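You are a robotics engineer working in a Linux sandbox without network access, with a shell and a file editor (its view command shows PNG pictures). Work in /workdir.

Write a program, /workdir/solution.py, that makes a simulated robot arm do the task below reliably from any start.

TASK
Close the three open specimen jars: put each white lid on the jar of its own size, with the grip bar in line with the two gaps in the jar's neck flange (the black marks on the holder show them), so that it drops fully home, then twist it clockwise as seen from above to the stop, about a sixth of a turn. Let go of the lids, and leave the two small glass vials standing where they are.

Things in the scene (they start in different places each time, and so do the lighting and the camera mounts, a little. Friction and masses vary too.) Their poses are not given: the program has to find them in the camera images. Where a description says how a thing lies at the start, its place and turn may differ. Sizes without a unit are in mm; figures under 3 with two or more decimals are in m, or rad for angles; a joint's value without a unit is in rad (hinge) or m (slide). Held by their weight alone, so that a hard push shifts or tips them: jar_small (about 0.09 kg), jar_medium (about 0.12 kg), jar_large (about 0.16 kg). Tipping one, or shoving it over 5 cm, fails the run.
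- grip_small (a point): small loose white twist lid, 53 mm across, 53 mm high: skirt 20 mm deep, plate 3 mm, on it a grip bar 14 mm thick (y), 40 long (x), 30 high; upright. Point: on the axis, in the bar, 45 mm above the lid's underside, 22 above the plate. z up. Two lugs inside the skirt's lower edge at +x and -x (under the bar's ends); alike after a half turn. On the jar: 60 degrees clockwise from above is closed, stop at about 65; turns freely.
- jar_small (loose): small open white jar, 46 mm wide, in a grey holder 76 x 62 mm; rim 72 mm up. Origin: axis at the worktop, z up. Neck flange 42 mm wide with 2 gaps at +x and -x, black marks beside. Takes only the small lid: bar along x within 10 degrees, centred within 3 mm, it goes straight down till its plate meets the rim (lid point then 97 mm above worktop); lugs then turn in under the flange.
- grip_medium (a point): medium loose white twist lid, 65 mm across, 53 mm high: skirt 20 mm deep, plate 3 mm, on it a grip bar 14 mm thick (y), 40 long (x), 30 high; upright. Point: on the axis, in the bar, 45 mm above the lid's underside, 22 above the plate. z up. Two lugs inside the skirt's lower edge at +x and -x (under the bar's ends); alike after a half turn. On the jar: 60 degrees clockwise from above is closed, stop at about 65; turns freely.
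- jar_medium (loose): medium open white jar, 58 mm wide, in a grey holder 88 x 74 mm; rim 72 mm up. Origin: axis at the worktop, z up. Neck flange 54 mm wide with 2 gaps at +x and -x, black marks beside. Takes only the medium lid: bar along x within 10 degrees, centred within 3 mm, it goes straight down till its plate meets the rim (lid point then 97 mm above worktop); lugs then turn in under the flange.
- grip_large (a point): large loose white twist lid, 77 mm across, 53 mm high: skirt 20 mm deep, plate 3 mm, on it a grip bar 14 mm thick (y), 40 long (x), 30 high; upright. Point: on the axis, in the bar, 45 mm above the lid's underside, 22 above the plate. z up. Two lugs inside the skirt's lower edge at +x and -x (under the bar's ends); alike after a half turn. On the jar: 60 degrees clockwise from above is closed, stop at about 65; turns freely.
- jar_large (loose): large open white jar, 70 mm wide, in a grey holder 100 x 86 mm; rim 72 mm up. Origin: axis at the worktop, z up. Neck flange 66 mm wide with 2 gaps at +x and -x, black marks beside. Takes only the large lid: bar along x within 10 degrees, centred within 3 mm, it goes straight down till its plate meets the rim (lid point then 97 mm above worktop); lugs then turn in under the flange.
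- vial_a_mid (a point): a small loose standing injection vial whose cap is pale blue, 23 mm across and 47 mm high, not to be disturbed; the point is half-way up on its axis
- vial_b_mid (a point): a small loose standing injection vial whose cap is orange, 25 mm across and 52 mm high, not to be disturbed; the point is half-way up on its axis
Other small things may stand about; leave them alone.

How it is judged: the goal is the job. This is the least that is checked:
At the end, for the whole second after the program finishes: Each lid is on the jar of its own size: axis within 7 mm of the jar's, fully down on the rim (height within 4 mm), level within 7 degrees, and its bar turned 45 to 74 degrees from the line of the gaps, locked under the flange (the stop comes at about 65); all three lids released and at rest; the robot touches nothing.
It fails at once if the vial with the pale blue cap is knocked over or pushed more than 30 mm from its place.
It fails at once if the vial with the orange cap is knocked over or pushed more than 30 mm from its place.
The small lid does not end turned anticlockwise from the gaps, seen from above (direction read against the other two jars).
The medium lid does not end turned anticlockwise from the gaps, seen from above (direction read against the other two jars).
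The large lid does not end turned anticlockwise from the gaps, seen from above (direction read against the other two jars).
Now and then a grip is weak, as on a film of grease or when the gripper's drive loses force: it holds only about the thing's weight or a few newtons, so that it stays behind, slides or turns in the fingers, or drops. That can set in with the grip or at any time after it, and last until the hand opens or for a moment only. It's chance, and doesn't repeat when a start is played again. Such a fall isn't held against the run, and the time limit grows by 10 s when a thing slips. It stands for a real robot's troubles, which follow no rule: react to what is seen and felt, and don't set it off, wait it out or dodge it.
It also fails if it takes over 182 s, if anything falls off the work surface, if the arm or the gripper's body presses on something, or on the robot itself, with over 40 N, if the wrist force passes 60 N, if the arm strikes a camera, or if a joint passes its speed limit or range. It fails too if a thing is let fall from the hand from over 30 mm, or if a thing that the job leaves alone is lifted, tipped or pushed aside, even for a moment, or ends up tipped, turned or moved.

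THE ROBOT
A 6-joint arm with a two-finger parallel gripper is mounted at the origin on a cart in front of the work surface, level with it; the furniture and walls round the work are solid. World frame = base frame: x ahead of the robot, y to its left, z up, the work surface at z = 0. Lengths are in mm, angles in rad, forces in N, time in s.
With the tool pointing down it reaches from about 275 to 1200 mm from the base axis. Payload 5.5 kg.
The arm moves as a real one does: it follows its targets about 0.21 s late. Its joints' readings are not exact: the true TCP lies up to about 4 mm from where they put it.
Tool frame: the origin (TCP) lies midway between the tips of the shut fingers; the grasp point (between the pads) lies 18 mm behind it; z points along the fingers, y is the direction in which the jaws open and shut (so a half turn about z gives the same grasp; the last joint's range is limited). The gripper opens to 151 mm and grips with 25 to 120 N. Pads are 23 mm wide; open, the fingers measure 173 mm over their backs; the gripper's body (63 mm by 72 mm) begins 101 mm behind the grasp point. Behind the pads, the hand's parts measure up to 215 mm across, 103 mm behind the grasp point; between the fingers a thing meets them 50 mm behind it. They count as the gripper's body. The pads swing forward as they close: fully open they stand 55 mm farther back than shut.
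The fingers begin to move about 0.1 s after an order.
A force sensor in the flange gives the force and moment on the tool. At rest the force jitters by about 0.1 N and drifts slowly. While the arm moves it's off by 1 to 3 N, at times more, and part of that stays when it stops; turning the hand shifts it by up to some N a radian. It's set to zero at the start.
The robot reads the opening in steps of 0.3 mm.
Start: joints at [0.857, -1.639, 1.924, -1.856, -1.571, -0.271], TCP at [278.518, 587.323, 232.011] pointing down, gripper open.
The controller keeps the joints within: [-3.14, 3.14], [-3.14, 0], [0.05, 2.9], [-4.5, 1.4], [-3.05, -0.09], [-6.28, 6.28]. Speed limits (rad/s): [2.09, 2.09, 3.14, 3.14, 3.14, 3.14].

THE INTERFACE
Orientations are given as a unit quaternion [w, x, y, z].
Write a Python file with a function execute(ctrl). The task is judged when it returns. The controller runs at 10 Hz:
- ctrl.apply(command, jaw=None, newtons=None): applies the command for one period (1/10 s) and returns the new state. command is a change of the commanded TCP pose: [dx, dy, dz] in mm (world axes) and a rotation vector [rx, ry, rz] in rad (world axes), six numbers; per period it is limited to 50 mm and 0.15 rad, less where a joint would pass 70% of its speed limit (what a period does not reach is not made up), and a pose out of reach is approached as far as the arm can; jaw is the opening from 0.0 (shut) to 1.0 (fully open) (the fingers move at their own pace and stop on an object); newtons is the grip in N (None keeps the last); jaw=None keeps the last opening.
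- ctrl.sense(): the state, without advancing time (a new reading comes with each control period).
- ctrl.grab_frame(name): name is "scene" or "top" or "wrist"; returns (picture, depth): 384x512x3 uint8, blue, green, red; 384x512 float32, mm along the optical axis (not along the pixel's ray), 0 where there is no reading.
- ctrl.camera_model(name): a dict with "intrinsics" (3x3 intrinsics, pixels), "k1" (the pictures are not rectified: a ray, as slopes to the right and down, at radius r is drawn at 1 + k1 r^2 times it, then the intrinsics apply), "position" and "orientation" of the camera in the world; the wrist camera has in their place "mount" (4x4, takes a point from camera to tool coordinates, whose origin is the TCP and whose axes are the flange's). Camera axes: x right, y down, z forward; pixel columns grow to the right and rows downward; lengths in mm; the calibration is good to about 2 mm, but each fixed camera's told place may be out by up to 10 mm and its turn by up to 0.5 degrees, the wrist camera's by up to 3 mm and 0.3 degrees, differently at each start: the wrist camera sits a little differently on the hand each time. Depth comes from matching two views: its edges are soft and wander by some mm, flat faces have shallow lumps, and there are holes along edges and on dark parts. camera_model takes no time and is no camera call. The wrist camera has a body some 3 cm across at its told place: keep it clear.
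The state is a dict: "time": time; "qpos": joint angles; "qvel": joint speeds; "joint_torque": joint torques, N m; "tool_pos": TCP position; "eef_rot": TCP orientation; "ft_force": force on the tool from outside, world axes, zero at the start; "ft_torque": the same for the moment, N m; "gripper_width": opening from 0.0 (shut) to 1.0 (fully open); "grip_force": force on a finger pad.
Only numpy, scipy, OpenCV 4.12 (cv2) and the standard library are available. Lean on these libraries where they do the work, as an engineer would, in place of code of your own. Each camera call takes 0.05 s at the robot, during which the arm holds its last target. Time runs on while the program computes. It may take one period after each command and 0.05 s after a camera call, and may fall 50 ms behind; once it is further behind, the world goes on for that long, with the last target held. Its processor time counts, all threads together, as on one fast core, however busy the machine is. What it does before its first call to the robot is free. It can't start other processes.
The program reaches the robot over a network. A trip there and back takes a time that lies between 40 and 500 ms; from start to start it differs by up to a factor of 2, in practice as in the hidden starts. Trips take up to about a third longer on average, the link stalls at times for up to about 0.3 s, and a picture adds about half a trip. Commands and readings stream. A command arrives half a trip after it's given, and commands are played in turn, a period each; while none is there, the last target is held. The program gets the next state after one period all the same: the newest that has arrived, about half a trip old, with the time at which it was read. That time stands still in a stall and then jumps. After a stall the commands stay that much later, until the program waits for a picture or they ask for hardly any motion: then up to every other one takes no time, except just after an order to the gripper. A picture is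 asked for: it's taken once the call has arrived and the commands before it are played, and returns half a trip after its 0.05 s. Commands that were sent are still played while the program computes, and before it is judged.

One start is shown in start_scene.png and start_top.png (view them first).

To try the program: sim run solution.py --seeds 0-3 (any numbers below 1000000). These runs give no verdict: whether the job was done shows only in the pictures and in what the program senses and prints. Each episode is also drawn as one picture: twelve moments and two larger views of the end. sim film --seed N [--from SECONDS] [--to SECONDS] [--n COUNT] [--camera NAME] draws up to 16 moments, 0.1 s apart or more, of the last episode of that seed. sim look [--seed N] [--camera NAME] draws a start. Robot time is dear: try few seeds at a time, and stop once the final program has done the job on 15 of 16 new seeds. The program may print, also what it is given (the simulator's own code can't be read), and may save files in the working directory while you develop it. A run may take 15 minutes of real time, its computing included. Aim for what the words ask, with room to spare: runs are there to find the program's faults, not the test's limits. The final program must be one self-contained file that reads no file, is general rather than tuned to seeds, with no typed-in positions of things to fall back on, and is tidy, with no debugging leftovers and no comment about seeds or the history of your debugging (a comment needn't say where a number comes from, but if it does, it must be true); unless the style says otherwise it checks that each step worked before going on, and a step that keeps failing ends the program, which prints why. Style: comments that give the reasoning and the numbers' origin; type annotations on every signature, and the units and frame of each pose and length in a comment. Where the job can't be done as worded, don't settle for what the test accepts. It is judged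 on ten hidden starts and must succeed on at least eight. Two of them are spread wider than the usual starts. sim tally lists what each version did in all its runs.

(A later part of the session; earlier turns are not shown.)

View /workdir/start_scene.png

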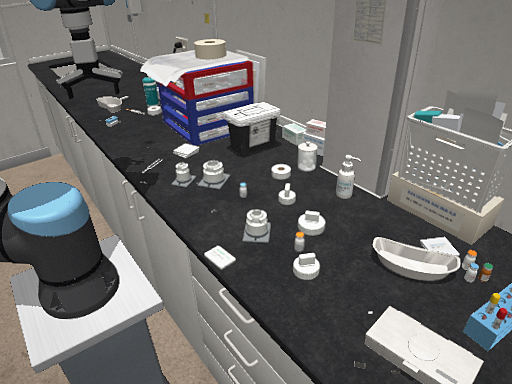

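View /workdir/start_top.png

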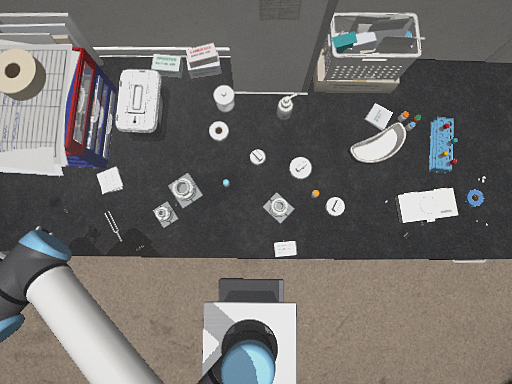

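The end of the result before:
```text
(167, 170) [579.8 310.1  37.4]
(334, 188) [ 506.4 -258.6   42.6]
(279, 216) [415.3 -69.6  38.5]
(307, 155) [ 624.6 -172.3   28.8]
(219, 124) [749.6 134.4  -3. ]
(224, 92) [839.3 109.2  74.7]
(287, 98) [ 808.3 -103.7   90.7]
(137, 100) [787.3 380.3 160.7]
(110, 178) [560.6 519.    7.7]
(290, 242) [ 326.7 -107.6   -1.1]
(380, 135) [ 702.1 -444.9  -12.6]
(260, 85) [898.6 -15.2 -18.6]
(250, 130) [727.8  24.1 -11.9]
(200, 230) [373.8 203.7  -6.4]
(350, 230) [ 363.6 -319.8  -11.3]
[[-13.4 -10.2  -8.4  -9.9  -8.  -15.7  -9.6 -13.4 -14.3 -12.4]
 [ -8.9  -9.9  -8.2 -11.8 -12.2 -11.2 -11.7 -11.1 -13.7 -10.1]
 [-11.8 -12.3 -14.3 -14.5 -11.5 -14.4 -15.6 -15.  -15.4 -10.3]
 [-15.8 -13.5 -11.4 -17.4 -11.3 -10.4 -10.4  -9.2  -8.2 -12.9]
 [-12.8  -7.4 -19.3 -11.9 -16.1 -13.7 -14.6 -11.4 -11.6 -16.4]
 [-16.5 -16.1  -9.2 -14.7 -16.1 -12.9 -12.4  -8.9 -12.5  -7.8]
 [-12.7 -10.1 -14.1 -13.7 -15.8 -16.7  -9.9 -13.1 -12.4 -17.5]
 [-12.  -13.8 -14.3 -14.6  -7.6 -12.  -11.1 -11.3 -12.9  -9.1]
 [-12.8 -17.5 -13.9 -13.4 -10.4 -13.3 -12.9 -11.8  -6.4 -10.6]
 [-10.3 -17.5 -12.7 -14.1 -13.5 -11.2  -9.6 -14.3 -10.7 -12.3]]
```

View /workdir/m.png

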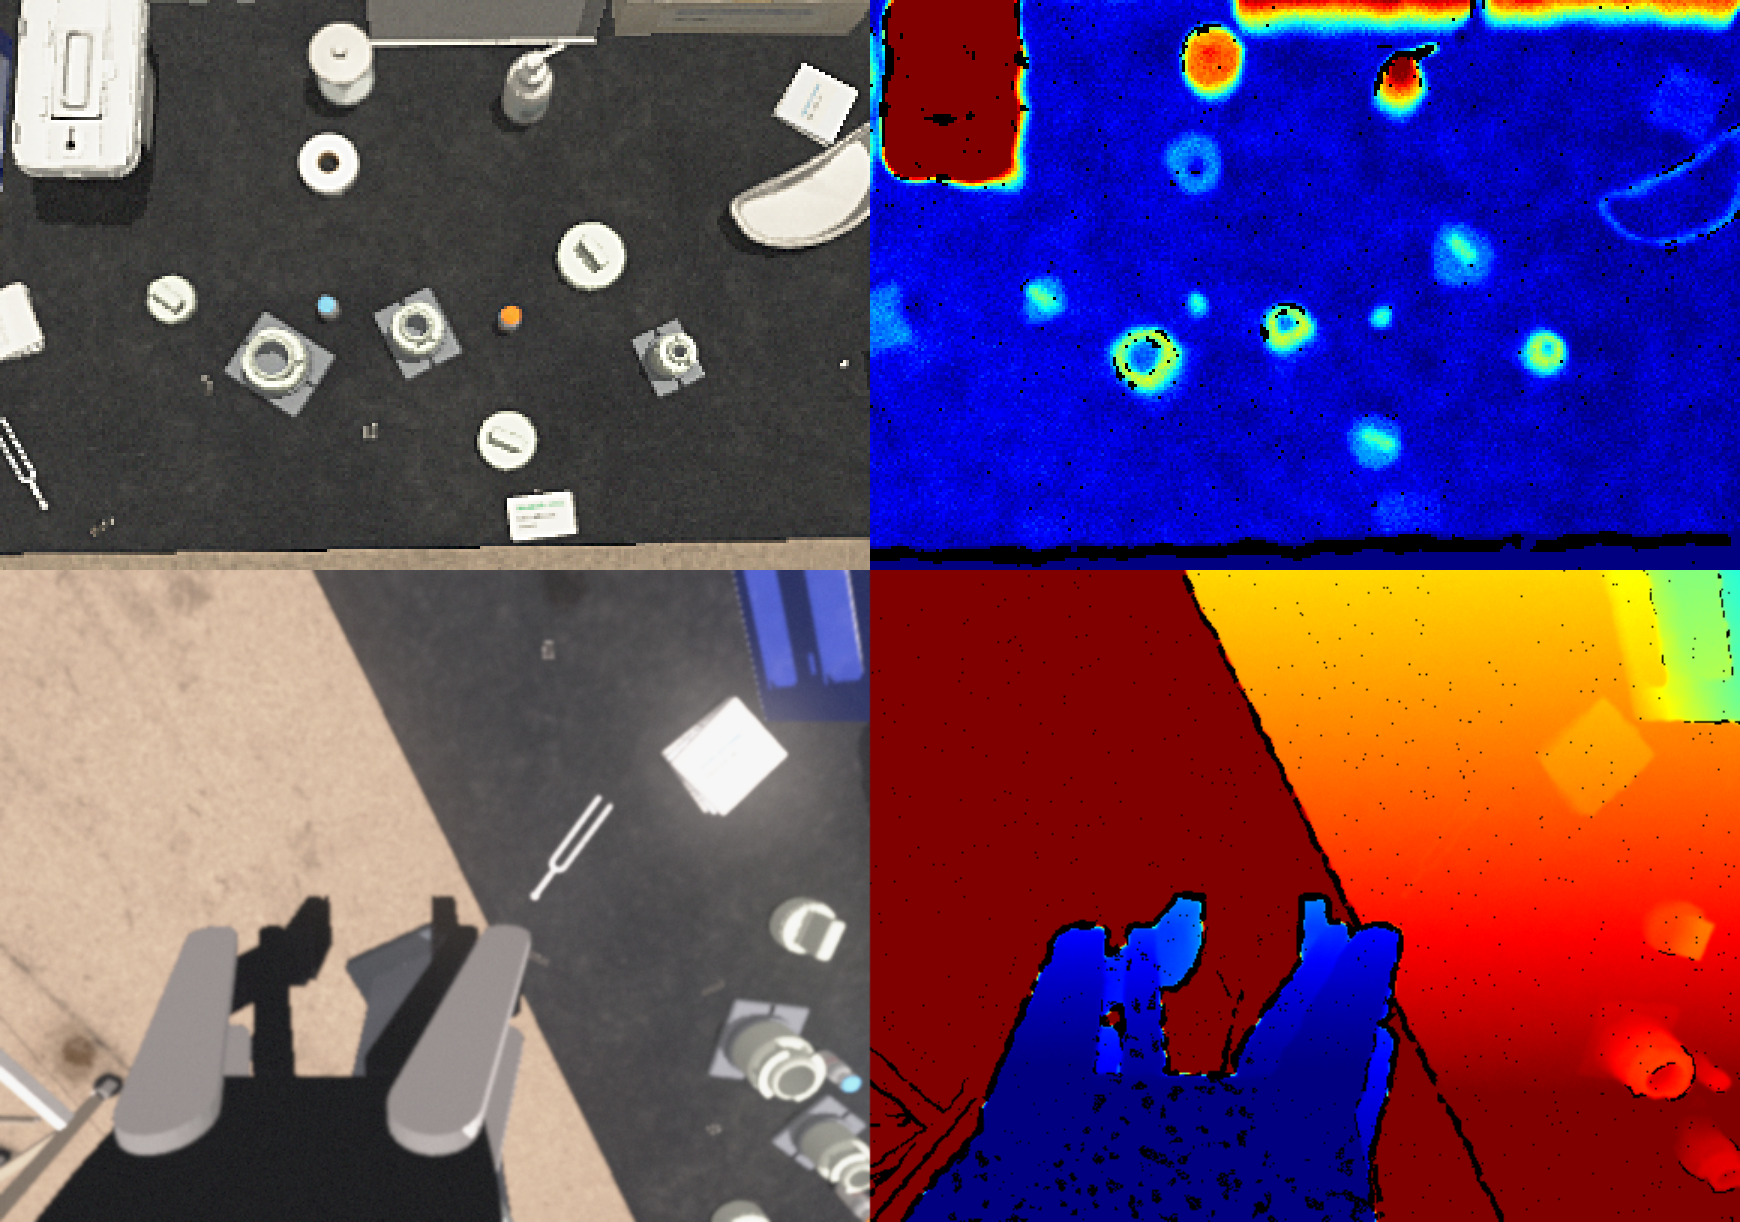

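```bash
cd /workdir; cat > p1.py <<'E'
import numpy as np, pickle
from scipy.spatial.transform import Rotation as R
class A:
    def __init__(s,c):
        s.c=c; st=c.sense(); s.p=st['tool_pos'].copy(); M=R.from_quat(np.roll(st['eef_rot'],-1)).as_matrix(); s.y=np.arctan2(M[1,0],M[0,0])
    def go(s,p,y,jaw=None,v=250,n_=None):
        d=np.array(p,float)-s.p; dy=y-s.y
        n=int(max(np.linalg.norm(d)/v*15,abs(dy)/1.1*15,4))
        t=np.linspace(0,1,n+1); w=np.diff(3*t*t-2*t**3)
        for k in w: s.c.apply([*(d*k),0,0,dy*k],jaw=jaw)
        s.p=s.p+d; s.y=y
        for i in range(9): st=s.c.apply([0]*6)
        print(st['time'],(st['tool_pos']-s.p).round(2),st['ft_force'].round(2),st['ft_torque'].round(3))
def execute(ctrl):
    a=A(ctrl); out=[]
    m=ctrl.camera_model('wrist')
    def snap(n):
        f=ctrl.grab_frame('wrist'); out.append((n,f,ctrl.sense(),m))
    a.go([480,200,232],0,jaw=0.3); snap('high')
    for n,(x,y) in dict(jl=(505,190),jm=(540,30),js=(508,-260),ll=(625,-172),lm=(415,-70),ls=(580,310)).items():
        for yaw in ([0,np.pi] if n in('jl','ll') else [0]):
            a.go([x-55*np.cos(yaw),y-55*np.sin(yaw),120],yaw); snap(n)
    a.go([480,200,150],0,jaw=0.0); snap('shut')
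    pickle.dump(out,open('/workdir/d/p1.pkl','wb'))
E
sim run p1.py --seeds 1
cat > v1.py <<'E'
import pickle,numpy as np,cv2
o=pickle.load(open('d/p1.pkl','rb'))
ims=[f[0] for n,f,s,m in o]+[np.zeros((384,512,3),np.uint8)]*2
cv2.imwrite('m.png',np.vstack([np.hstack(ims[i:i+4]) for i in (0,4,8)]))
E
python3 v1.py
```

View /workdir/m.png

```text
seed 1: ran (41.28 s)
  peaks (forces smoothed over 0.04 s; joint_speed as a share of its limit): {'wrist_N': 1.53, 'joint_speed': 0.35}
  printed:
    3.3583 [-0.06  0.12 -0.  ] [-5.56  0.27 -0.09] [-0.003  0.021 -0.022]
    5.3917 [0.09 0.03 0.36] [-5.16 -0.07  0.33] [-0.004  0.011 -0.029]
    11.0167 [-0.01 -0.    0.  ] [-0.68  8.46 -0.03] [ 0.034 -0.016 -0.135]
    16.6917 [ 0.01  0.02 -0.  ] [-5.03 -0.04  0.25] [-0.008  0.012 -0.024]
    19.8083 [ 0.03  0.22 -0.  ] [-5.22 -0.36  0.02] [-0.022  0.018 -0.018]
    22.075 [-0.26 -0.21 -0.  ] [-5.33 -0.54 -0.02] [-0.017  0.017 -0.037]
    27.7 [-0.01 -0.    0.  ] [-0.96  8.38 -0.21] [ 0.029 -0.001 -0.132]
    33.2917 [ 0.04 -0.01  0.  ] [-4.92 -0.56  0.3 ] [-0.02   0.003 -0.042]
    37.175 [-0.05 -0.12  0.  ] [-5.12 -0.72  0.21] [ 0.     0.012 -0.042]
    39.2833 [ 0.18  0.35 -0.08] [-5.25  0.14  0.07] [-0.014  0.018 -0.028]
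seed 1 drawn, picture: /workdir/pics/film_2_1.png
1 run
```

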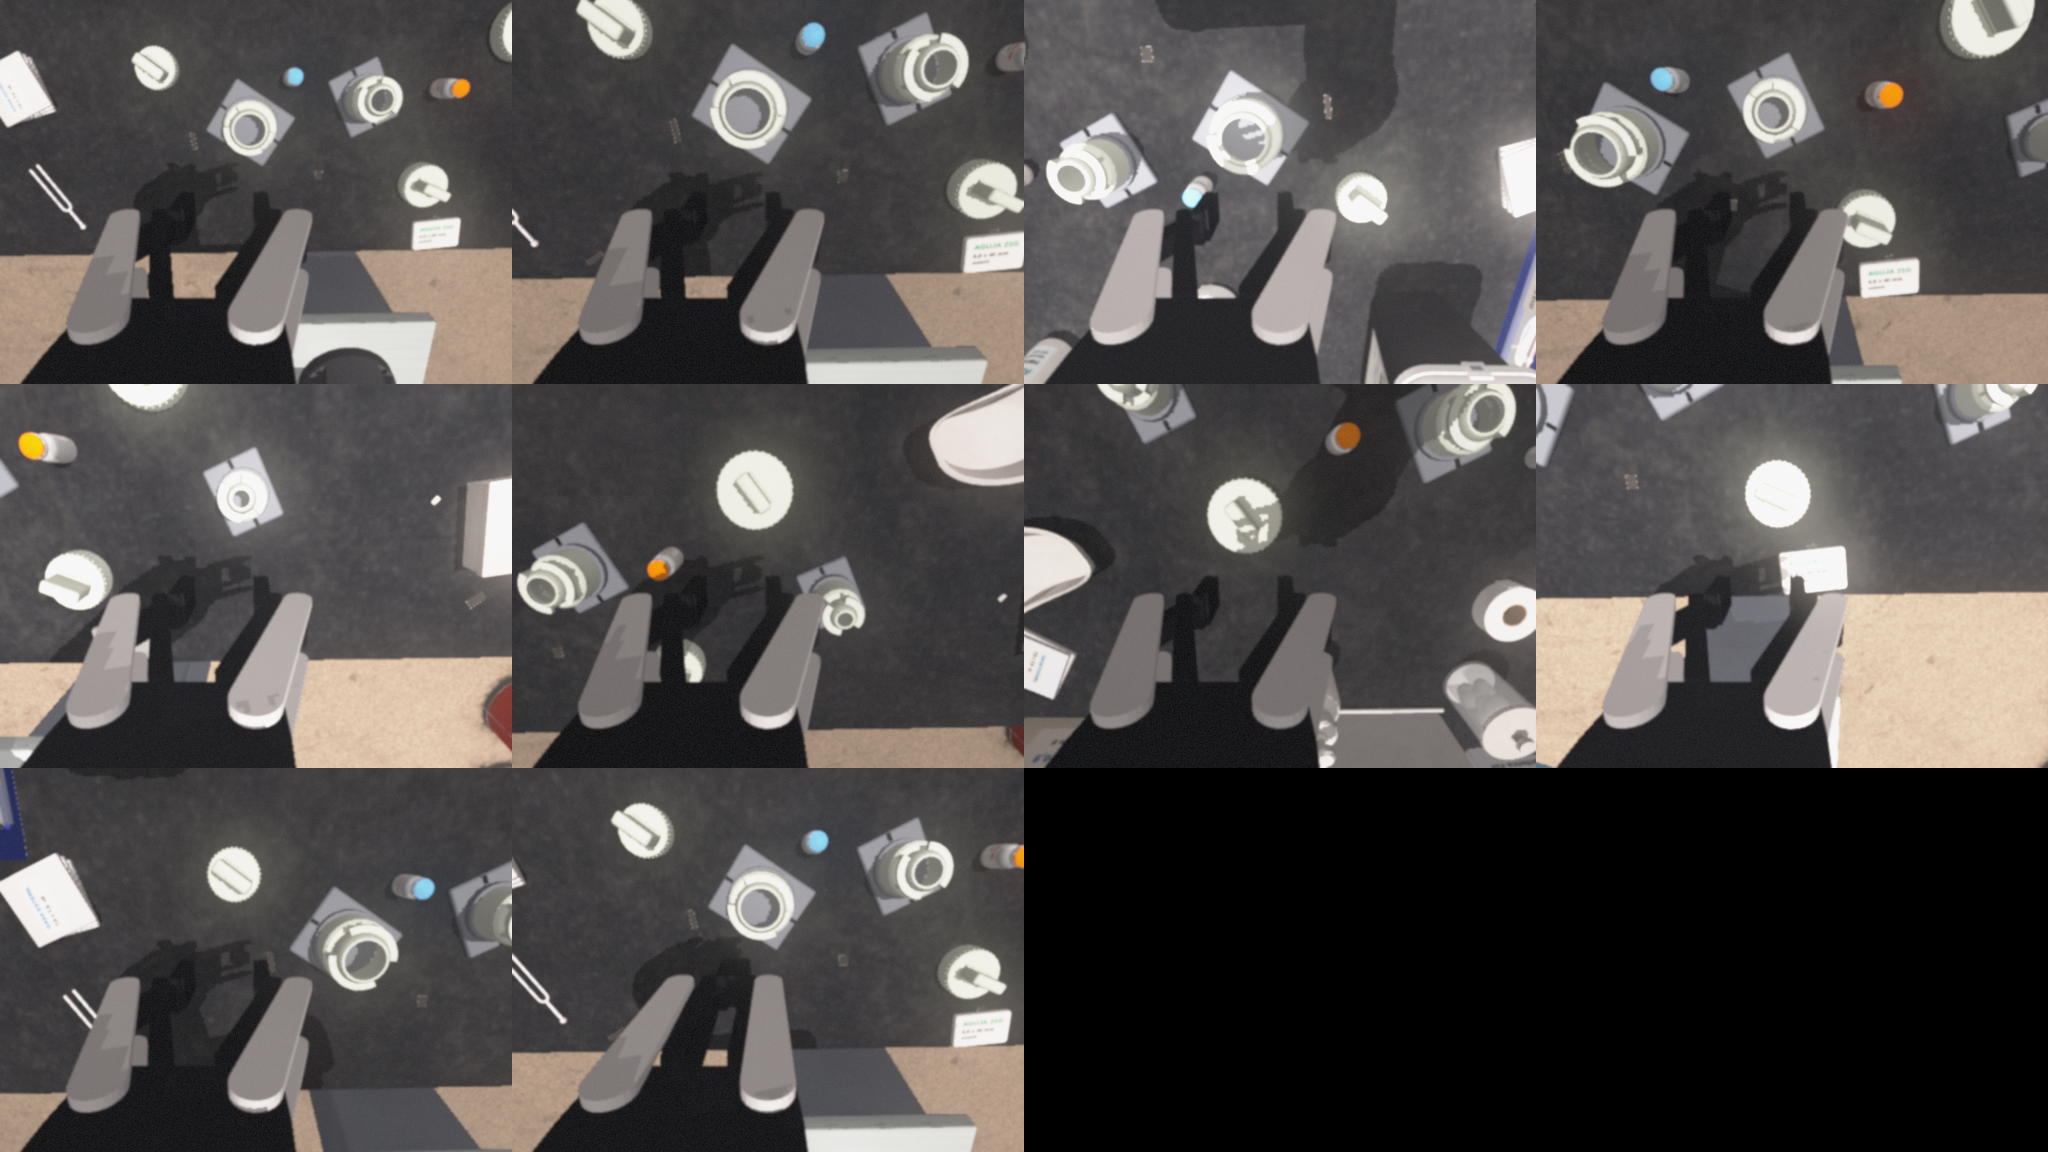

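```bash
cd /workdir; cat > v2.py <<'E'
import pickle,numpy as np,cv2
from scipy.spatial.transform import Rotation as R
o=pickle.load(open('d/p1.pkl','rb'))
def cloud(f,s,m):
    im,d=f;K=m['intrinsics'];k1=m['k1']
    u,v=np.meshgrid(np.arange(512),np.arange(384))
    x=(u-K[0,2])/K[0,0];y=(v-K[1,2])/K[1,1]
    a,b=x.copy(),y.copy()
    for i in range(10):
        f=1+k1*(a*a+b*b);a=x/f;b=y/f
    T=np.eye(4);T[:3,:3]=R.from_quat(np.roll(s['eef_rot'],-1)).as_matrix();T[:3,3]=s['tool_pos']
    T=T@m['mount']
    return np.dstack([a*d,b*d,d])@T[:3,:3].T+T[:3,3]
rows=[[],[]]
for n,f,s,m in o:
    P=cloud(f,s,m);h=P[...,2];d=f[1]
    k=(d>0)&(abs(h)<8);k[190:]=0
    A=np.c_[P[k][:,:2]-s['tool_pos'][:2],np.ones(k.sum())];c=np.linalg.lstsq(A,h[k],rcond=None)[0]
    for i in range(3):
        g=abs(A@c-h[k])<1.5;c=np.linalg.lstsq(A[g],h[k][g],rcond=None)[0]
    hh=h-(P[...,:2]-s['tool_pos'][:2])@c[:2]-c[2]
    sub=hh[50:180,170:300][d[50:180,170:300]>0]
    hist,e=np.histogram(sub,np.arange(-5.5,80))
    print(n,c.round(4),(A@c-h[k])[g].std().round(2),[(int(e[i]+.5),int(hist[i])) for i in range(len(hist)) if hist[i]>90])
    if n in('high','shut'):continue
    hv=cv2.applyColorMap(np.clip((hh+5)*3,0,255).astype(np.uint8),cv2.COLORMAP_TURBO);hv[d==0]=0
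    cc=lambda i:cv2.resize(i[50:180,170:300],None,fx=3.8,fy=3.8,interpolation=cv2.INTER_NEAREST)
    rows[n[0]=='l'].append(np.vstack([cc(f[0]),cc(hv)]))
cv2.imwrite('m.png',np.vstack([np.hstack(r) for r in rows]))
n,f,s,m=o[-1]
P=cloud(f,s,m)-s['tool_pos'];k=(f[1]>0)&(f[1]<260)
for z in range(-5,150,10):
    q=P[k&(P[...,2]>z)&(P[...,2]<z+10)]
    if len(q)>5: print(z,np.percentile(q[:,0],[1,99]).round(1),np.percentile(q[:,1],[1,99]).round(1))
E
python3 v2.py
```

View /workdir/m.png

```text
high [0.0005 0.0054 0.4338] 0.72 [(-2, 503), (-1, 2768), (0, 4998), (1, 2954), (2, 686), (3, 160), (5, 115), (6, 150), (7, 323), (8, 424), (9, 312), (10, 134), (17, 179), (18, 269), (19, 185), (64, 117), (65, 171), (66, 129), (68, 97), (69, 94)]
jl [0.0011 0.0053 0.287 ] 0.68 [(-2, 188), (-1, 1993), (0, 4041), (1, 2205), (2, 368), (3, 104), (4, 128), (5, 144), (6, 206), (7, 621), (8, 982), (9, 532), (10, 126), (17, 346), (18, 671), (19, 344), (49, 97), (50, 125), (63, 98), (64, 224), (65, 427), (66, 292), (67, 150), (68, 143), (69, 135), (70, 206), (71, 173)]
jl [0.0062 0.002  0.505 ] 0.68 [(-2, 249), (-1, 2008), (0, 4259), (1, 2270), (2, 386), (3, 117), (4, 95), (5, 132), (6, 202), (7, 601), (8, 874), (9, 434), (10, 117), (17, 277), (18, 609), (19, 379), (20, 105), (50, 101), (63, 94), (64, 232), (65, 410), (66, 245), (67, 130), (68, 106), (69, 157), (70, 170), (71, 190)]
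jm [0.0013 0.0041 0.3664] 0.68 [(-2, 253), (-1, 2380), (0, 5037), (1, 2730), (2, 392), (3, 130), (4, 106), (5, 110), (6, 221), (7, 557), (8, 788), (9, 370), (10, 111), (17, 179), (18, 311), (19, 161), (50, 104), (64, 194), (65, 348), (66, 232), (67, 131), (69, 118), (70, 139), (71, 123)]
js [0.0023 0.0014 0.3963] 0.68 [(-2, 321), (-1, 2809), (0, 5865), (1, 2976), (2, 483), (3, 103), (5, 93), (6, 169), (7, 442), (8, 641), (9, 338), (10, 93), (18, 92), (64, 140), (65, 257), (66, 147)]
ll [0.003  0.0023 0.4572] 0.69 [(-2, 287), (-1, 2701), (0, 5577), (1, 2784), (2, 408), (21, 159), (22, 912), (23, 1559), (24, 725), (25, 131), (52, 179), (53, 198)]
ll [ 7.900e-03 -5.000e-04  7.153e-01] 0.68 [(-2, 344), (-1, 2943), (0, 5799), (1, 2678), (2, 383), (21, 149), (22, 747), (23, 1429), (24, 706), (25, 107), (52, 105), (53, 211)]
lm [0.002  0.0026 0.2059] 0.68 [(-2, 324), (-1, 2861), (0, 5750), (1, 3024), (2, 437), (3, 94), (8, 147), (9, 348), (10, 215), (21, 118), (22, 502), (23, 997), (24, 470), (25, 92), (52, 155), (53, 186)]
ls [-4.000e-04  5.900e-03  5.371e-01] 0.68 [(-2, 365), (-1, 3129), (0, 6777), (1, 3473), (2, 490), (22, 242), (23, 468), (24, 244), (52, 157), (53, 236)]
shut [0.0007 0.0053 0.3825] 0.69 [(-2, 345), (-1, 2401), (0, 4648), (1, 2474), (2, 470), (3, 128), (4, 98), (5, 116), (6, 162), (7, 428), (8, 762), (9, 366), (10, 113), (17, 226), (18, 502), (19, 332), (63, 98), (64, 171), (65, 310), (66, 199), (67, 103), (68, 109), (69, 124), (70, 150), (71, 107)]
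-5 [-40.2  10.7] [-6.5 52.2]
5 [-72.2  12. ] [-34.8  69.2]
15 [-83.7  12.2] [-34.7  50.8]
25 [-38.8  12.2] [-36.4  35.3]
35 [-36.9  12.8] [-17.7  49.8]
45 [-38.1  16.8] [-31.   45.2]
55 [-22.2  20.7] [-30.6  44.4]
65 [-24.9  20.9] [-29.   38.4]
75 [-18.1  20.9] [-28.8  36.2]
85 [-13.9  20.9] [-29.3  39.9]
95 [-10.4  21. ] [-30.6  40.6]
105 [-1.5 21.2] [-29.5  39. ]
115 [ 3.6 21.2] [-29.5  41.6]
125 [10.2 21.5] [-29.2  38.6]
135 [ 9.6 21.4] [-29.2  37.3]
145 [15.  21.4] [-29.6  34.9]
```

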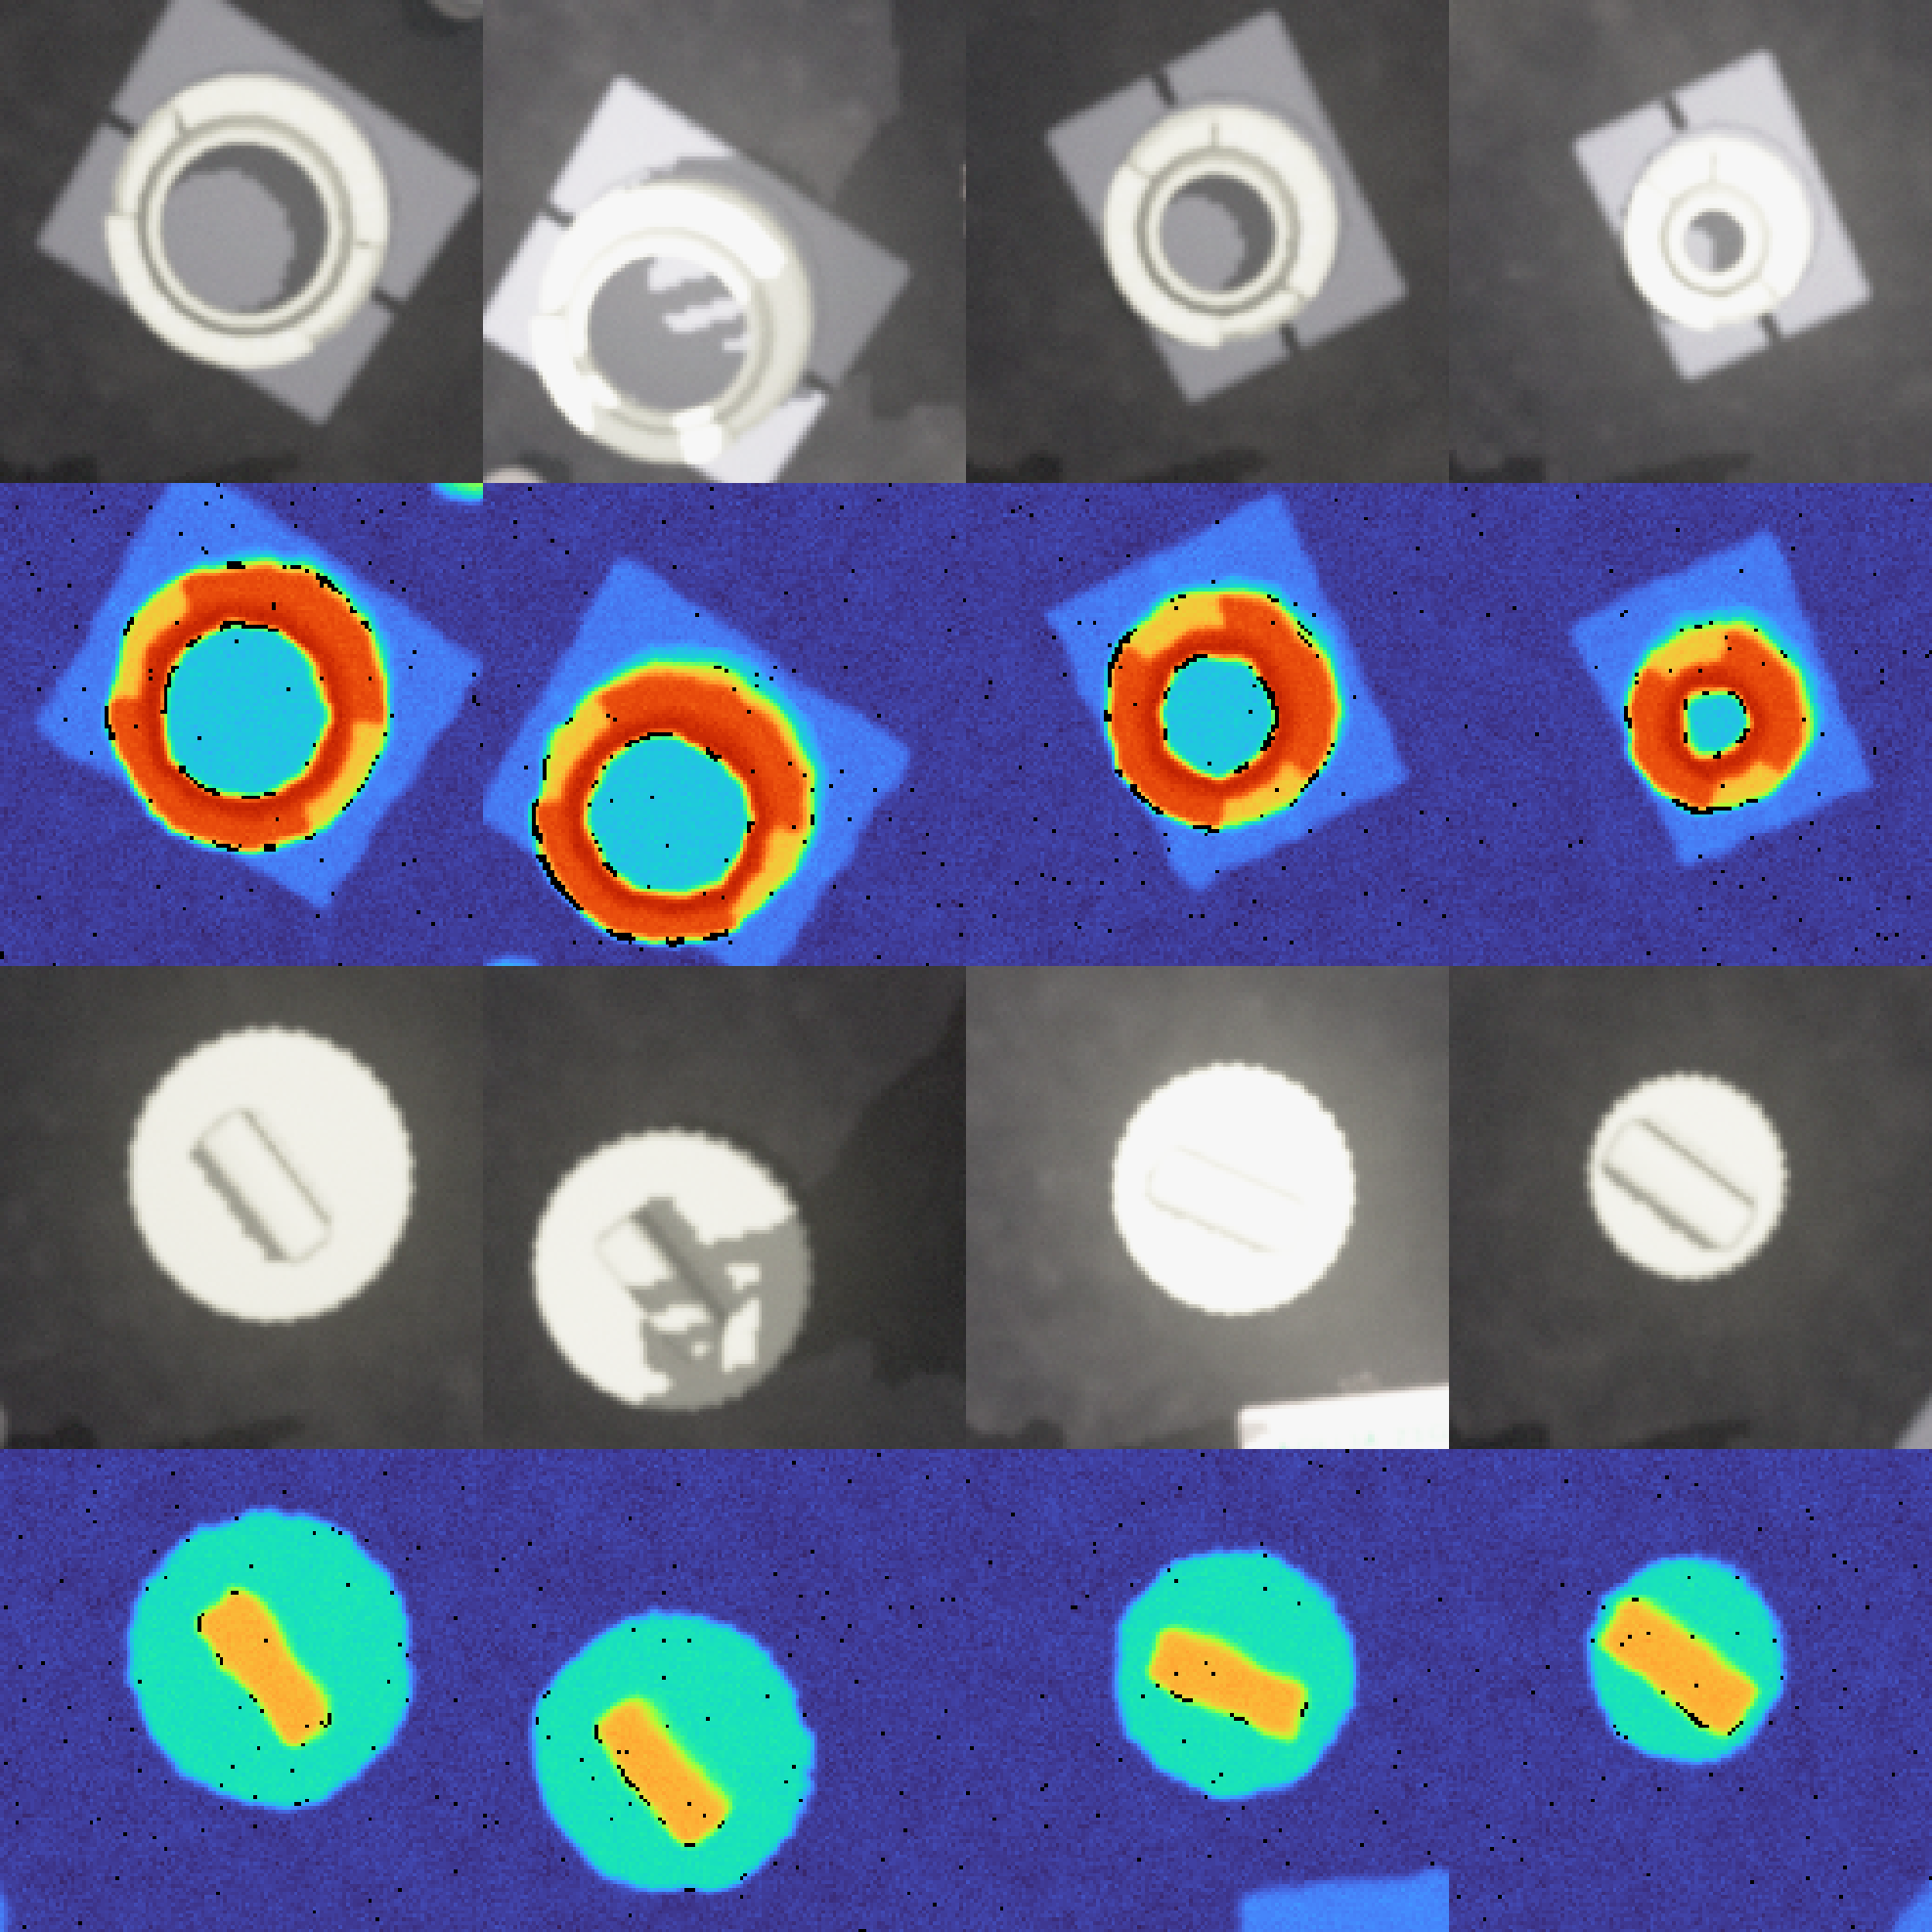

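```bash
cd /workdir; cat > part_a.py <<'E'
"""Close three bayonet jars with their own lids.

The top camera says where small free-standing things are. The wrist camera then tells them apart and
measures them, from depth alone, since the white parts saturate in the colour picture. Each lid is
gripped by its bar and measured in the hand, in the same picture as its jar, so that the errors of the
camera mount and of the joint readings cancel. It is lowered under a force guard, twisted, let go and
inspected. Every attempt starts from what the camera sees, so a slip only costs another attempt.

Lengths are in mm, angles in rad, forces in N, times in s. "World" is the robot's base frame, with z
counted from the worktop as the latest wrist picture showed it. A yaw is the heading of an x axis in
the world, anticlockwise from above.
"""
from __future__ import annotations

from dataclasses import dataclass, replace
from typing import Any, Callable

import cv2
import numpy as np
from scipy import ndimage
from scipy.optimize import least_squares
from scipy.spatial import cKDTree
from scipy.spatial.transform import Rotation

Array = np.ndarray

# Sizes from the task sheet, mm.
SIZES = ("small", "medium", "large")
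LID_RADIUS = {"small": 26.5, "medium": 32.5, "large": 38.5}
FLANGE_RADIUS = {"small": 21.0, "medium": 27.0, "large": 33.0}
HOLDER_HALF = {"small": (38.0, 31.0), "medium": (44.0, 37.0), "large": (50.0, 43.0)}  # jar x, y
PLATE_TOP = 23.0  # above the lid's underside: 20 skirt + 3 plate
BAR_HEIGHT = 30.0  # above the plate
RIM_TOP = 72.0  # above the worktop
SEATED = RIM_TOP + 3.0  # world z of the plate's top when the lid is home
# Heights above the worktop, mm, measured in wrist depth pictures.
HOLDER_TOP = 8.0
FLANGE_TOP = 65.0

UP = np.array([0.0, 0.0, 1.0])


class Failure(Exception):
    """A step cannot be done; the message says why."""


@dataclass
class Jar:
    size: str
    xy: Array  # axis, world, mm
    yaw: float  # line of the gaps, world, rad, modulo a half turn


@dataclass
class Lid:
    size: str
    centre: Array  # middle of the plate's top face, world, mm
    normal: Array  # unit axis, from the plate to the bar, world
    yaw: float  # line of the bar, world, rad, modulo a half turn

    @property
    def tilt(self) -> float:
        """Angle of the axis from upright, rad."""
        return float(np.arccos(np.clip(self.normal[2], -1.0, 1.0)))


# ---------------------------------------------------------------------------------------- geometry

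def rotation_of(quaternion: Array) -> Rotation:
    """The rotation of a [w, x, y, z] quaternion."""
    return Rotation.from_quat(np.roll(quaternion, -1))


def half_turn_wrap(angle: float) -> float:
    """The angle (rad) brought into [-pi/2, pi/2): bars and gaps look alike after a half turn."""
    return float((angle + np.pi / 2) % np.pi - np.pi / 2)


def tilt_to(normal: Array) -> Rotation:
    """The shortest rotation that takes world up to the unit vector `normal`."""
    axis = np.cross(UP, normal)
    sine = np.linalg.norm(axis)
    return Rotation.from_rotvec(axis * np.arctan2(sine, normal[2]) / max(sine, 1e-12))


def turn(vector: Array, angle: float) -> Array:
    """Plane vectors (last axis x, y) turned anticlockwise by `angle`, rad."""
    c, s = np.cos(angle), np.sin(angle)
    return np.asarray(vector) @ np.array([[c, s], [-s, c]])


def gap(a: Array, b: Array) -> float:
    """Horizontal distance between two world points, mm."""
    return float(np.linalg.norm(a[:2] - b[:2]))


def fit_plane(points: Array, point: Array, normal: Array, bands: tuple[float, ...]) -> tuple[Array, Array]:
    """Refine a plane (point in mm, unit normal; world) on the points within ever narrower bands, mm."""
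    for band in bands:
        near = points[np.abs((points - point) @ normal) < band]
        if len(near) < 20:
            break
        point = near.mean(axis=0)
        least = np.linalg.eigh(np.cov(near.T))[1][:, 0]
        normal = least * np.sign(least @ normal)
    return point, normal


# -------------------------------------------------------------------------------------- perception

def pixel_rays(model: dict[str, Any]) -> Array:
    """Each pixel's ray in the camera frame, scaled to unit depth, with the distortion undone."""
    pixels = np.stack(np.meshgrid(np.arange(512.0), np.arange(384.0)), axis=-1)
    slopes = cv2.undistortPoints(pixels.reshape(-1, 1, 2), np.asarray(model["intrinsics"], float),
                                 np.array([model["k1"], 0.0, 0.0, 0.0]))
    return np.dstack([slopes.reshape(384, 512, 2), np.ones((384, 512))])


@dataclass
class View:
    """A depth picture as world points, levelled so that the worktop is the plane z = 0."""
    eye: Array  # camera centre, world, mm
    points: Array  # rows x columns x 3, world, mm
    solid: Array  # pixels away from depth jumps, whose soft edges leave points in mid-air
    floor: float  # z of the worktop before levelling, base frame, mm

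    @staticmethod
    def build(depth: Array, rays: Array, rotation: Rotation, eye: Array, noise: float) -> View:
        """From a camera's pose (base frame, mm) and its depth noise on the worktop (mm)."""
        nearest = ndimage.distance_transform_edt(depth <= 0, return_distances=False, return_indices=True)
        depth = cv2.medianBlur(np.ascontiguousarray(depth[tuple(nearest)], np.float32), 3)
        jump = cv2.morphologyEx(depth, cv2.MORPH_GRADIENT, np.ones((3, 3), np.uint8))
        local = rays * depth[..., None]
        sample = rotation.apply(local[::5, ::5].reshape(-1, 3)) + eye
        sample = sample[np.abs(sample[:, 2]) < 30.0]  # more than any camera's stated error
        if len(sample) < 200:
            raise Failure("the camera does not see the worktop")
        point, normal = fit_plane(sample, np.median(sample, axis=0), UP, (8 * noise, 4 * noise, 2 * noise, 2 * noise))
        height = float((eye - point) @ normal)
        level_eye = np.array([eye[0], eye[1], height])
        points = local @ (tilt_to(normal).inv() * rotation).as_matrix().T + level_eye
        return View(level_eye, points, jump < 10 * noise, float(eye[2] - height))

    def around(self, centre: Array, reach: float) -> View:
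        """The part of the picture that shows a ball (centre and radius: world, mm)."""
        step = 4  # pixels
        rays = self.points[::step, ::step] - self.eye
        sight = centre - self.eye
        cosine = rays @ sight / (np.linalg.norm(rays, axis=2) * np.linalg.norm(sight))
        rows, columns = np.nonzero(cosine >= min(np.cos(reach / np.linalg.norm(sight)), cosine.max()))
        box = np.s_[rows.min() * step:(rows.max() + 1) * step, columns.min() * step:(columns.max() + 1) * step]
        return replace(self, points=self.points[box], solid=self.solid[box])

    def outline(self, origin: Array, normal: Array, reach: float) -> Array:
        """Edge points (mm, in the plane, from `origin`) of a flat face in a plane given in the world.

        An edge is where rays that end on the plane lie next to rays that pass through it. Rays that
        end above it say nothing, so fingers or a jar in the way make no false edges.
        """
        above = (self.points - origin) @ normal
        band = 4.0  # half the lowest step that matters, the holder's
        box = np.ones((3, 3), np.uint8)
        face = cv2.morphologyEx((np.abs(above) < band).astype(np.uint8), cv2.MORPH_OPEN, box)
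        beyond = (above <= -band).astype(np.uint8)
        edge = ((face & cv2.dilate(beyond, box)) | (beyond & cv2.dilate(face, box))) > 0
        rays = self.points[edge] - self.eye
        hits = self.eye + rays * (((origin - self.eye) @ normal) / (rays @ normal))[:, None]
        flat = ((hits - origin) @ tilt_to(normal).as_matrix())[:, :2]
        return flat[np.linalg.norm(flat, axis=1) < reach]

    def tops(self, low: float, high: float) -> list[Array]:
        """Middle of the top (world, mm) of each separate thing whose top is between two heights, mm."""
        cell = 4.0  # mm, a little over the top camera's pixel
        points = self.points[self.solid & (self.points[..., 2] > low) & (self.points[..., 2] < high + 10.0)]
        if len(points) == 0:
            return []
        index = ((points[:, :2] - points[:, :2].min(axis=0)) / cell).astype(int)
        grid = np.zeros(index.max(axis=0) + 1, bool)
        grid[tuple(index.T)] = True
        labels, count = ndimage.label(grid, np.ones((3, 3)))
        labels = labels[tuple(index.T)]
        found = []
        for label in np.flatnonzero(np.bincount(labels) >= 12):
            blob = points[labels == label]
            top = np.percentile(blob[:, 2], 95)
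            if top < high and np.ptp(blob[:, :2], axis=0).max() < 130.0:  # at most a lid leaning on a jar
                found.append(blob[blob[:, 2] > top - 12.0].mean(axis=0))
        return found


def fit_shape(distance: Callable[[Array], Array], start: list[float]) -> tuple[Array, Array]:
    """Robustly fit a shape's parameters; also which edge points lie on it (`distance` gives mm)."""
    fit = least_squares(distance, start, loss="cauchy", f_scale=1.5, xtol=1e-4, ftol=1e-4)
    return fit.x, np.abs(distance(fit.x)) < 2.5  # depth edges wander by about 1 mm


def arc_seen(offsets: Array) -> float:
    """Share of the full circle over which plane points (mm, from a centre) are spread."""
    sectors = np.floor(np.arctan2(offsets[:, 1], offsets[:, 0]) / (np.pi / 12))
    return len(np.unique(sectors)) / 24


def fit_holder(view: View, size: str, xy: Array) -> Jar | None:
    """The jar of this size near `xy` (world, mm), from its holder, whose long side is along the gaps."""
    half = np.array(HOLDER_HALF[size])
    origin = np.array([*xy[:2], HOLDER_TOP])
    reach = float(np.linalg.norm(half)) + 6.0
    edge = view.around(origin, reach + 8.0).outline(origin, UP, reach)
    if len(edge) < 60:
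        return None

    def distance(p: Array) -> Array:
        """Of the edge from a rectangle with centre p[:2], yaw p[2], grown by p[3], mm."""
        return (np.abs(turn(edge - p[:2], -p[2])) - half).max(axis=1) - p[3]

    starts = [np.array([0.0, 0.0, yaw, 0.0]) for yaw in np.arange(0.0, np.pi, 0.05)]
    p, on = fit_shape(distance, list(min(starts, key=lambda s: np.minimum(np.abs(distance(s)), 6.0).sum())))
    # The sizes differ by 6 mm a side, so a growth of 2.5 mm cannot be the next size.
    if on.mean() < 0.6 or abs(p[3]) > 2.5 or arc_seen(edge[on] - p[:2]) < 0.45:
        return None
    return Jar(size, origin[:2] + p[:2], half_turn_wrap(p[2]))


def fit_open_jar(view: View, top: Array) -> Jar | None:
    """The open jar whose neck is near `top` (world, mm): a ring at the flange's height, on a holder."""
    near = view.around(top, 55.0)
    points = near.points[near.solid]
    ring = points[(np.abs(points[:, 2] - (FLANGE_TOP + RIM_TOP) / 2) < 6.0)
                  & (np.linalg.norm(points[:, :2] - top[:2], axis=1) < 42.0), :2]
    if len(ring) < 60:
        return None
    centre = ring.mean(axis=0)
    radius = np.percentile(np.linalg.norm(ring - centre, axis=1), 97) + 1.5  # the edge pixels are not solid
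    return fit_holder(view, min(SIZES, key=lambda s: abs(FLANGE_RADIUS[s] - radius)), centre)


def find_plate(points: Array, with_bar: bool) -> tuple[Array, Array] | None:
    """RANSAC for a lid's plate among world points (mm): a point on it and its upward unit normal."""
    if len(points) < 100:
        return None
    rng = np.random.default_rng(0)
    sample = points[rng.choice(len(points), min(len(points), 600), replace=False)]
    a, b, c = sample[rng.integers(len(sample), size=(3, 400))]
    normals = np.cross(b - a, c - a)
    normals *= (np.sign(normals[:, 2]) / (np.linalg.norm(normals, axis=1) + 1e-9))[:, None]
    above = normals @ sample.T - (normals * a).sum(axis=1)[:, None]
    votes = (np.abs(above) < 1.5).sum(axis=1)
    if with_bar:  # The bar's top has about a third of the area of the rest of the smallest plate.
        votes = np.minimum(votes, 8 * (np.abs(above - BAR_HEIGHT) < 2.5).sum(axis=1)) + votes / 10
    best = int(np.argmax(votes * (normals[:, 2] > 0.7)))  # within 45 degrees of upright
    if normals[best, 2] <= 0.7:
        return None
    return fit_plane(points, a[best], normals[best], (2.0, 1.5, 1.5))


def fit_lid(view: View, top: Array) -> Lid | None:
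    """The loose lid whose bar's top is near `top` (world, mm), at any height and up to 45 degrees askew."""
    near = view.around(top - 15.0 * UP, 65.0)
    points = near.points[near.solid]
    points = points[(np.linalg.norm(points - top, axis=1) < 58.0) & (points[:, 2] > HOLDER_TOP + 4.0)]
    plate = find_plate(points, with_bar=True)
    if plate is None:
        return None
    point, normal = plate
    axes = tilt_to(normal).as_matrix()
    bar = points[(np.abs((points - point) @ normal - BAR_HEIGHT) < 2.5) & (np.linalg.norm(points - top, axis=1) < 36.0)]
    if len(bar) < 25:
        return None
    variance, directions = np.linalg.eigh(np.cov((bar @ axes)[:, :2].T))
    width, length = np.sqrt(12 * np.abs(variance))  # the sides of an evenly covered rectangle
    if not (width < 20.0 and 28.0 < length < 48.0):
        return None
    origin = bar.mean(axis=0) - ((bar.mean(axis=0) - point) @ normal) * normal
    edge = near.outline(origin, normal, LID_RADIUS["large"] + 6.0)
    if len(edge) < 40:
        return None
    p, on = fit_shape(lambda q: np.linalg.norm(edge - q[:2], axis=1) - q[2],
                      [0.0, 0.0, float(np.median(np.linalg.norm(edge, axis=1)))])
    size = min(SIZES, key=lambda s: abs(LID_RADIUS[s] - p[2]))
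    if on.mean() < 0.6 or abs(LID_RADIUS[size] - p[2]) > 2.8 or arc_seen(edge[on] - p[:2]) < 0.5:
        return None
    return Lid(size, origin + axes[:, :2] @ p[:2], normal,
               half_turn_wrap(np.arctan2(directions[1, 1], directions[0, 1])))


def fit_held_lid(view: View, expected: Lid) -> Lid | None:
    """The lid in the fingers, from the part of its plate that they leave in sight. The pads fix its yaw."""
    radius = LID_RADIUS[expected.size]
    near = view.around(expected.centre, radius + 25.0)
    points = near.points[near.solid]
    offsets = points - expected.centre
    # The lid can slide down the pads by 24 mm before it is out of them.
    plate = find_plate(points[(np.linalg.norm(offsets[:, :2], axis=1) < radius + 5.0)
                              & (offsets[:, 2] > -26.0) & (offsets[:, 2] < 15.0)], with_bar=False)
    if plate is None:
        return None
    point, normal = plate
    origin = expected.centre - ((expected.centre - point) @ normal) * normal
    edge = near.outline(origin, normal, radius + 15.0)
    if len(edge) < 40:
        return None
    p, on = fit_shape(lambda q: np.linalg.norm(edge - q, axis=1) - radius, [0.0, 0.0])
    if on.mean() < 0.5 or arc_seen(edge[on] - p) < 0.3:
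        return None
    return replace(expected, centre=origin + tilt_to(normal).as_matrix()[:, :2] @ p, normal=normal)
E
cat > t1.py <<'E'
from part_a import *
import pickle,time
np.set_printoptions(precision=2,suppress=True)
def mk(f,s,m):
    R=rotation_of(s['eef_rot']);M=m['mount']
    return View.build(f[1],pixel_rays(m),R*Rotation.from_matrix(M[:3,:3]),s['tool_pos']+R.apply(M[:3,3]),0.8)
if __name__=='__main__':
  o=pickle.load(open('d/p0.pkl','rb'));(im,d),m=o['top']
  v=View.build(d,pixel_rays(m),rotation_of(m['orientation']),m['position'],3.0);print(v.floor)
  for t in v.tops(30,90):print(t)
  for n,f,s,m in pickle.load(open('d/p1.pkl','rb')):
    t0=time.time();v=mk(f,s,m);t1=time.time();print(n,v.eye,round(v.floor,2))
    for t in v.tops(35,125):
        print('   ',t,fit_open_jar(v,t),fit_lid(v,t))
    print(t1-t0,time.time()-t1)
E
python3 t1.py
```

```text
-10.82178545224906
[ 29.32 -72.91  60.44]
[28.48 78.64 56.52]
[70.69  0.88 80.11]
[417.15 -79.52  43.51]
[512.32 178.71  56.53]
[ 512.44 -269.32   56.43]
[542.23  21.55  57.87]
[557.87 -86.42  37.34]
[577.62 125.11  35.87]
[588.17 302.61  43.65]
[ 634.48 -180.66   44.43]
[ 725.96 -536.35   31.43]
[721.58 340.89  46.5 ]
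[ 782.01 -573.08   37.35]
[ 805.75 -594.85   35.21]
[ 815.42 -551.67   37.87]
high [565.02 178.75 453.4 ] 0.38
    [ 55.5  -69.36  38.94] None None
    [53.53 59.18 37.52] None None
    [80.83  0.23 54.41] None None
    [428.71 -72.    51.42] None Lid(size='medium', centre=array([427.49, -75.71,  22.91]), normal=array([0.01, 0.  , 1.  ]), yaw=1.176289302664109)
    [520.08 183.35  66.31] Jar(size='large', xy=array([516.12, 184.27]), yaw=0.9982384491228116) None
    [551.83  29.37  66.78] Jar(size='medium', xy=array([551.54,  24.35]), yaw=0.4815576218589057) None
    [566.23 -79.64  50.47] None None
    [580.81 127.4   46.35] None None
    [590.49 306.95  52.3 ] None Lid(size='small', centre=array([590.68, 307.95,  22.91]), normal=array([ 0.01, -0.02,  1.  ]), yaw=0.9529478094881889)
0.06244945526123047 0.061188459396362305
jl [535.03 168.75 341.51] 0.27
    [428.65 -72.52  51.09] None Lid(size='medium', centre=array([426.55, -75.76,  22.86]), normal=array([ 0.01, -0.  ,  1.  ]), yaw=1.1713883597566572)
    [519.21 182.68  66.98] Jar(size='large', xy=array([516.24, 184.61]), yaw=1.0005693248902796) None
    [551.88  28.26  66.6 ] Jar(size='medium', xy=array([551.51,  25.29]), yaw=0.46418767517880255) None
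    [562.28 -71.31  35.77] None None
    [579.05 127.56  46.47] None None
    [589.66 306.54  51.92] None Lid(size='small', centre=array([589.69, 307.94,  22.94]), normal=array([-0.01, -0.01,  1.  ]), yaw=0.9414043328091464)
0.03195834159851074 0.047074317932128906
jl [474.98 211.25 341.75] 0.02
    [512.65 180.    67.77] Jar(size='large', xy=array([516.26, 178.66]), yaw=0.9970148521701736) None
    [549.85  22.79  66.9 ] Jar(size='large', xy=array([558.07,   6.47]), yaw=-1.1021570876846036) None
    [577.7  120.8   46.16] None None
    [588.65 300.95  52.15] None Lid(size='small', centre=array([590.18, 302.48,  22.95]), normal=array([ 0.  , -0.01,  1.  ]), yaw=0.9483440098834643)
    [759.28 505.44  57.03] None None
    [721.8  366.01 112.2 ] None None
    [811.14 -95.49  59.06] None None
0.026670217514038086 0.05161142349243164
jm [570.02   8.75 341.39] 0.39
    [427.01 -77.83  51.21] None Lid(size='medium', centre=array([425.51, -77.77,  23.01]), normal=array([0.01, 0.  , 1.  ]), yaw=1.222283100552755)
    [517.5  178.89  66.76] Jar(size='large', xy=array([514.35, 182.39]), yaw=0.9975695886859608) None
    [ 516.35 -247.87   38.74] None None
    [551.63  22.16  66.75] Jar(size='medium', xy=array([550.04,  22.95]), yaw=0.45862690884363433) None
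    [564.42 -81.22  51.53] None None
    [577.92 124.02  45.97] None None
    [ 631.68 -179.84   49.96] None None
0.027515649795532227 0.053863525390625
js [ 538.02 -281.25  341.22] 0.55
    [422.6  -82.49  50.22] None Lid(size='medium', centre=array([421.51, -81.25,  23.01]), normal=array([ 0.  , -0.01,  1.  ]), yaw=1.1866831995324132)
    [ 482.43 -528.37   36.31] None None
    [ 516.95 -269.57   66.64] Jar(size='small', xy=array([ 516.14, -269.15]), yaw=0.420925608359328) None
    [560.29 -86.16  50.55] None None
0.02596592903137207 0.025763988494873047
ll [ 655.02 -193.25  341.1 ] 0.68
    [ 521.4  -268.78   66.32] Jar(size='small', xy=array([ 518.37, -270.01]), yaw=0.43722754099601513) None
    [550.53  17.08  66.81] Jar(size='large', xy=array([541.66,  32.56]), yaw=-1.090780634318055) None
    [563.3  -86.21  51.2 ] None None
    [ 637.49 -180.43   52.54] None Lid(size='large', centre=array([ 636.06, -180.77,   22.92]), normal=array([ 0., -0.,  1.]), yaw=0.6327209406600334)
    [ 657.31 -385.93   37.56] None None
    [ 721.3  -398.27   37.28] None None
0.028352975845336914 0.040025949478149414
ll [ 594.98 -150.75  341.72] 0.05
    [ 529.67 -276.63   65.79] None None
    [547.98  11.12  66.82] Jar(size='medium', xy=array([548.37,  13.73]), yaw=0.473184290525015) None
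    [562.63 -92.22  51.87] None None
    [ 636.11 -186.45   52.65] None Lid(size='large', centre=array([ 636.35, -186.83,   22.99]), normal=array([-0.,  0.,  1.]), yaw=0.6746076193711259)
    [ 663.04 -376.41   37.35] None None
    [ 722.31 -405.05   36.88] None None
    [ 820.18 -106.37  119.07] None None
    [849.95  91.59  90.51] None Lid(size='large', centre=array([851.91, 101.9 ,  70.25]), normal=array([-0.57,  0.26,  0.78]), yaw=0.030870422558857857)
    [ 917.16 -442.14   69.61] None None
    [964.19 178.13  36.97] None None
0.025391101837158203 0.06472396850585938
lm [445.02 -91.25 341.46] 0.32
    [424.08 -76.85  52.51] None Lid(size='medium', centre=array([423.15, -78.  ,  22.99]), normal=array([0., 0., 1.]), yaw=1.1549974702388508)
    [ 507.1  -262.99   66.04] Jar(size='small', xy=array([ 513.67, -274.92]), yaw=-1.149775338090278) None
0.027597904205322266 0.020977020263671875
ls [610.02 288.75 341.4 ] 0.37
    [523.03 188.01  66.73] Jar(size='large', xy=array([518.28, 184.74]), yaw=0.9901476158866518) None
    [549.38  47.2   60.07] None Lid(size='small', centre=array([558.75,  32.5 ,  25.1 ]), normal=array([0.26, 0.3 , 0.92]), yaw=0.02162553963920688)
    [582.07 129.18  45.69] None None
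    [593.01 309.03  52.63] None Lid(size='small', centre=array([592.23, 309.3 ,  23.03]), normal=array([0.01, 0.  , 1.  ]), yaw=0.9221661825453453)
    [626.76 521.99  38.27] None None
0.02681112289428711 0.042336463928222656
shut [565.03 178.75 371.44] 0.33
    [428.91 -72.33  51.74] None Lid(size='medium', centre=array([427.04, -75.89,  23.04]), normal=array([0.01, 0.01, 1.  ]), yaw=1.149687581120256)
    [520.04 182.91  66.72] Jar(size='large', xy=array([516.29, 184.08]), yaw=1.0053214640260921) None
    [553.47  27.57  66.7 ] Jar(size='medium', xy=array([552.  ,  25.09]), yaw=0.4586642317937959) None
    [566.16 -75.29  49.94] None None
    [580.03 127.64  46.69] None None
    [590.68 307.    52.09] None Lid(size='small', centre=array([590.51, 308.03,  22.96]), normal=array([0.  , 0.01, 1.  ]), yaw=0.9416178968251323)
0.026310205459594727 0.04238176345825195
```

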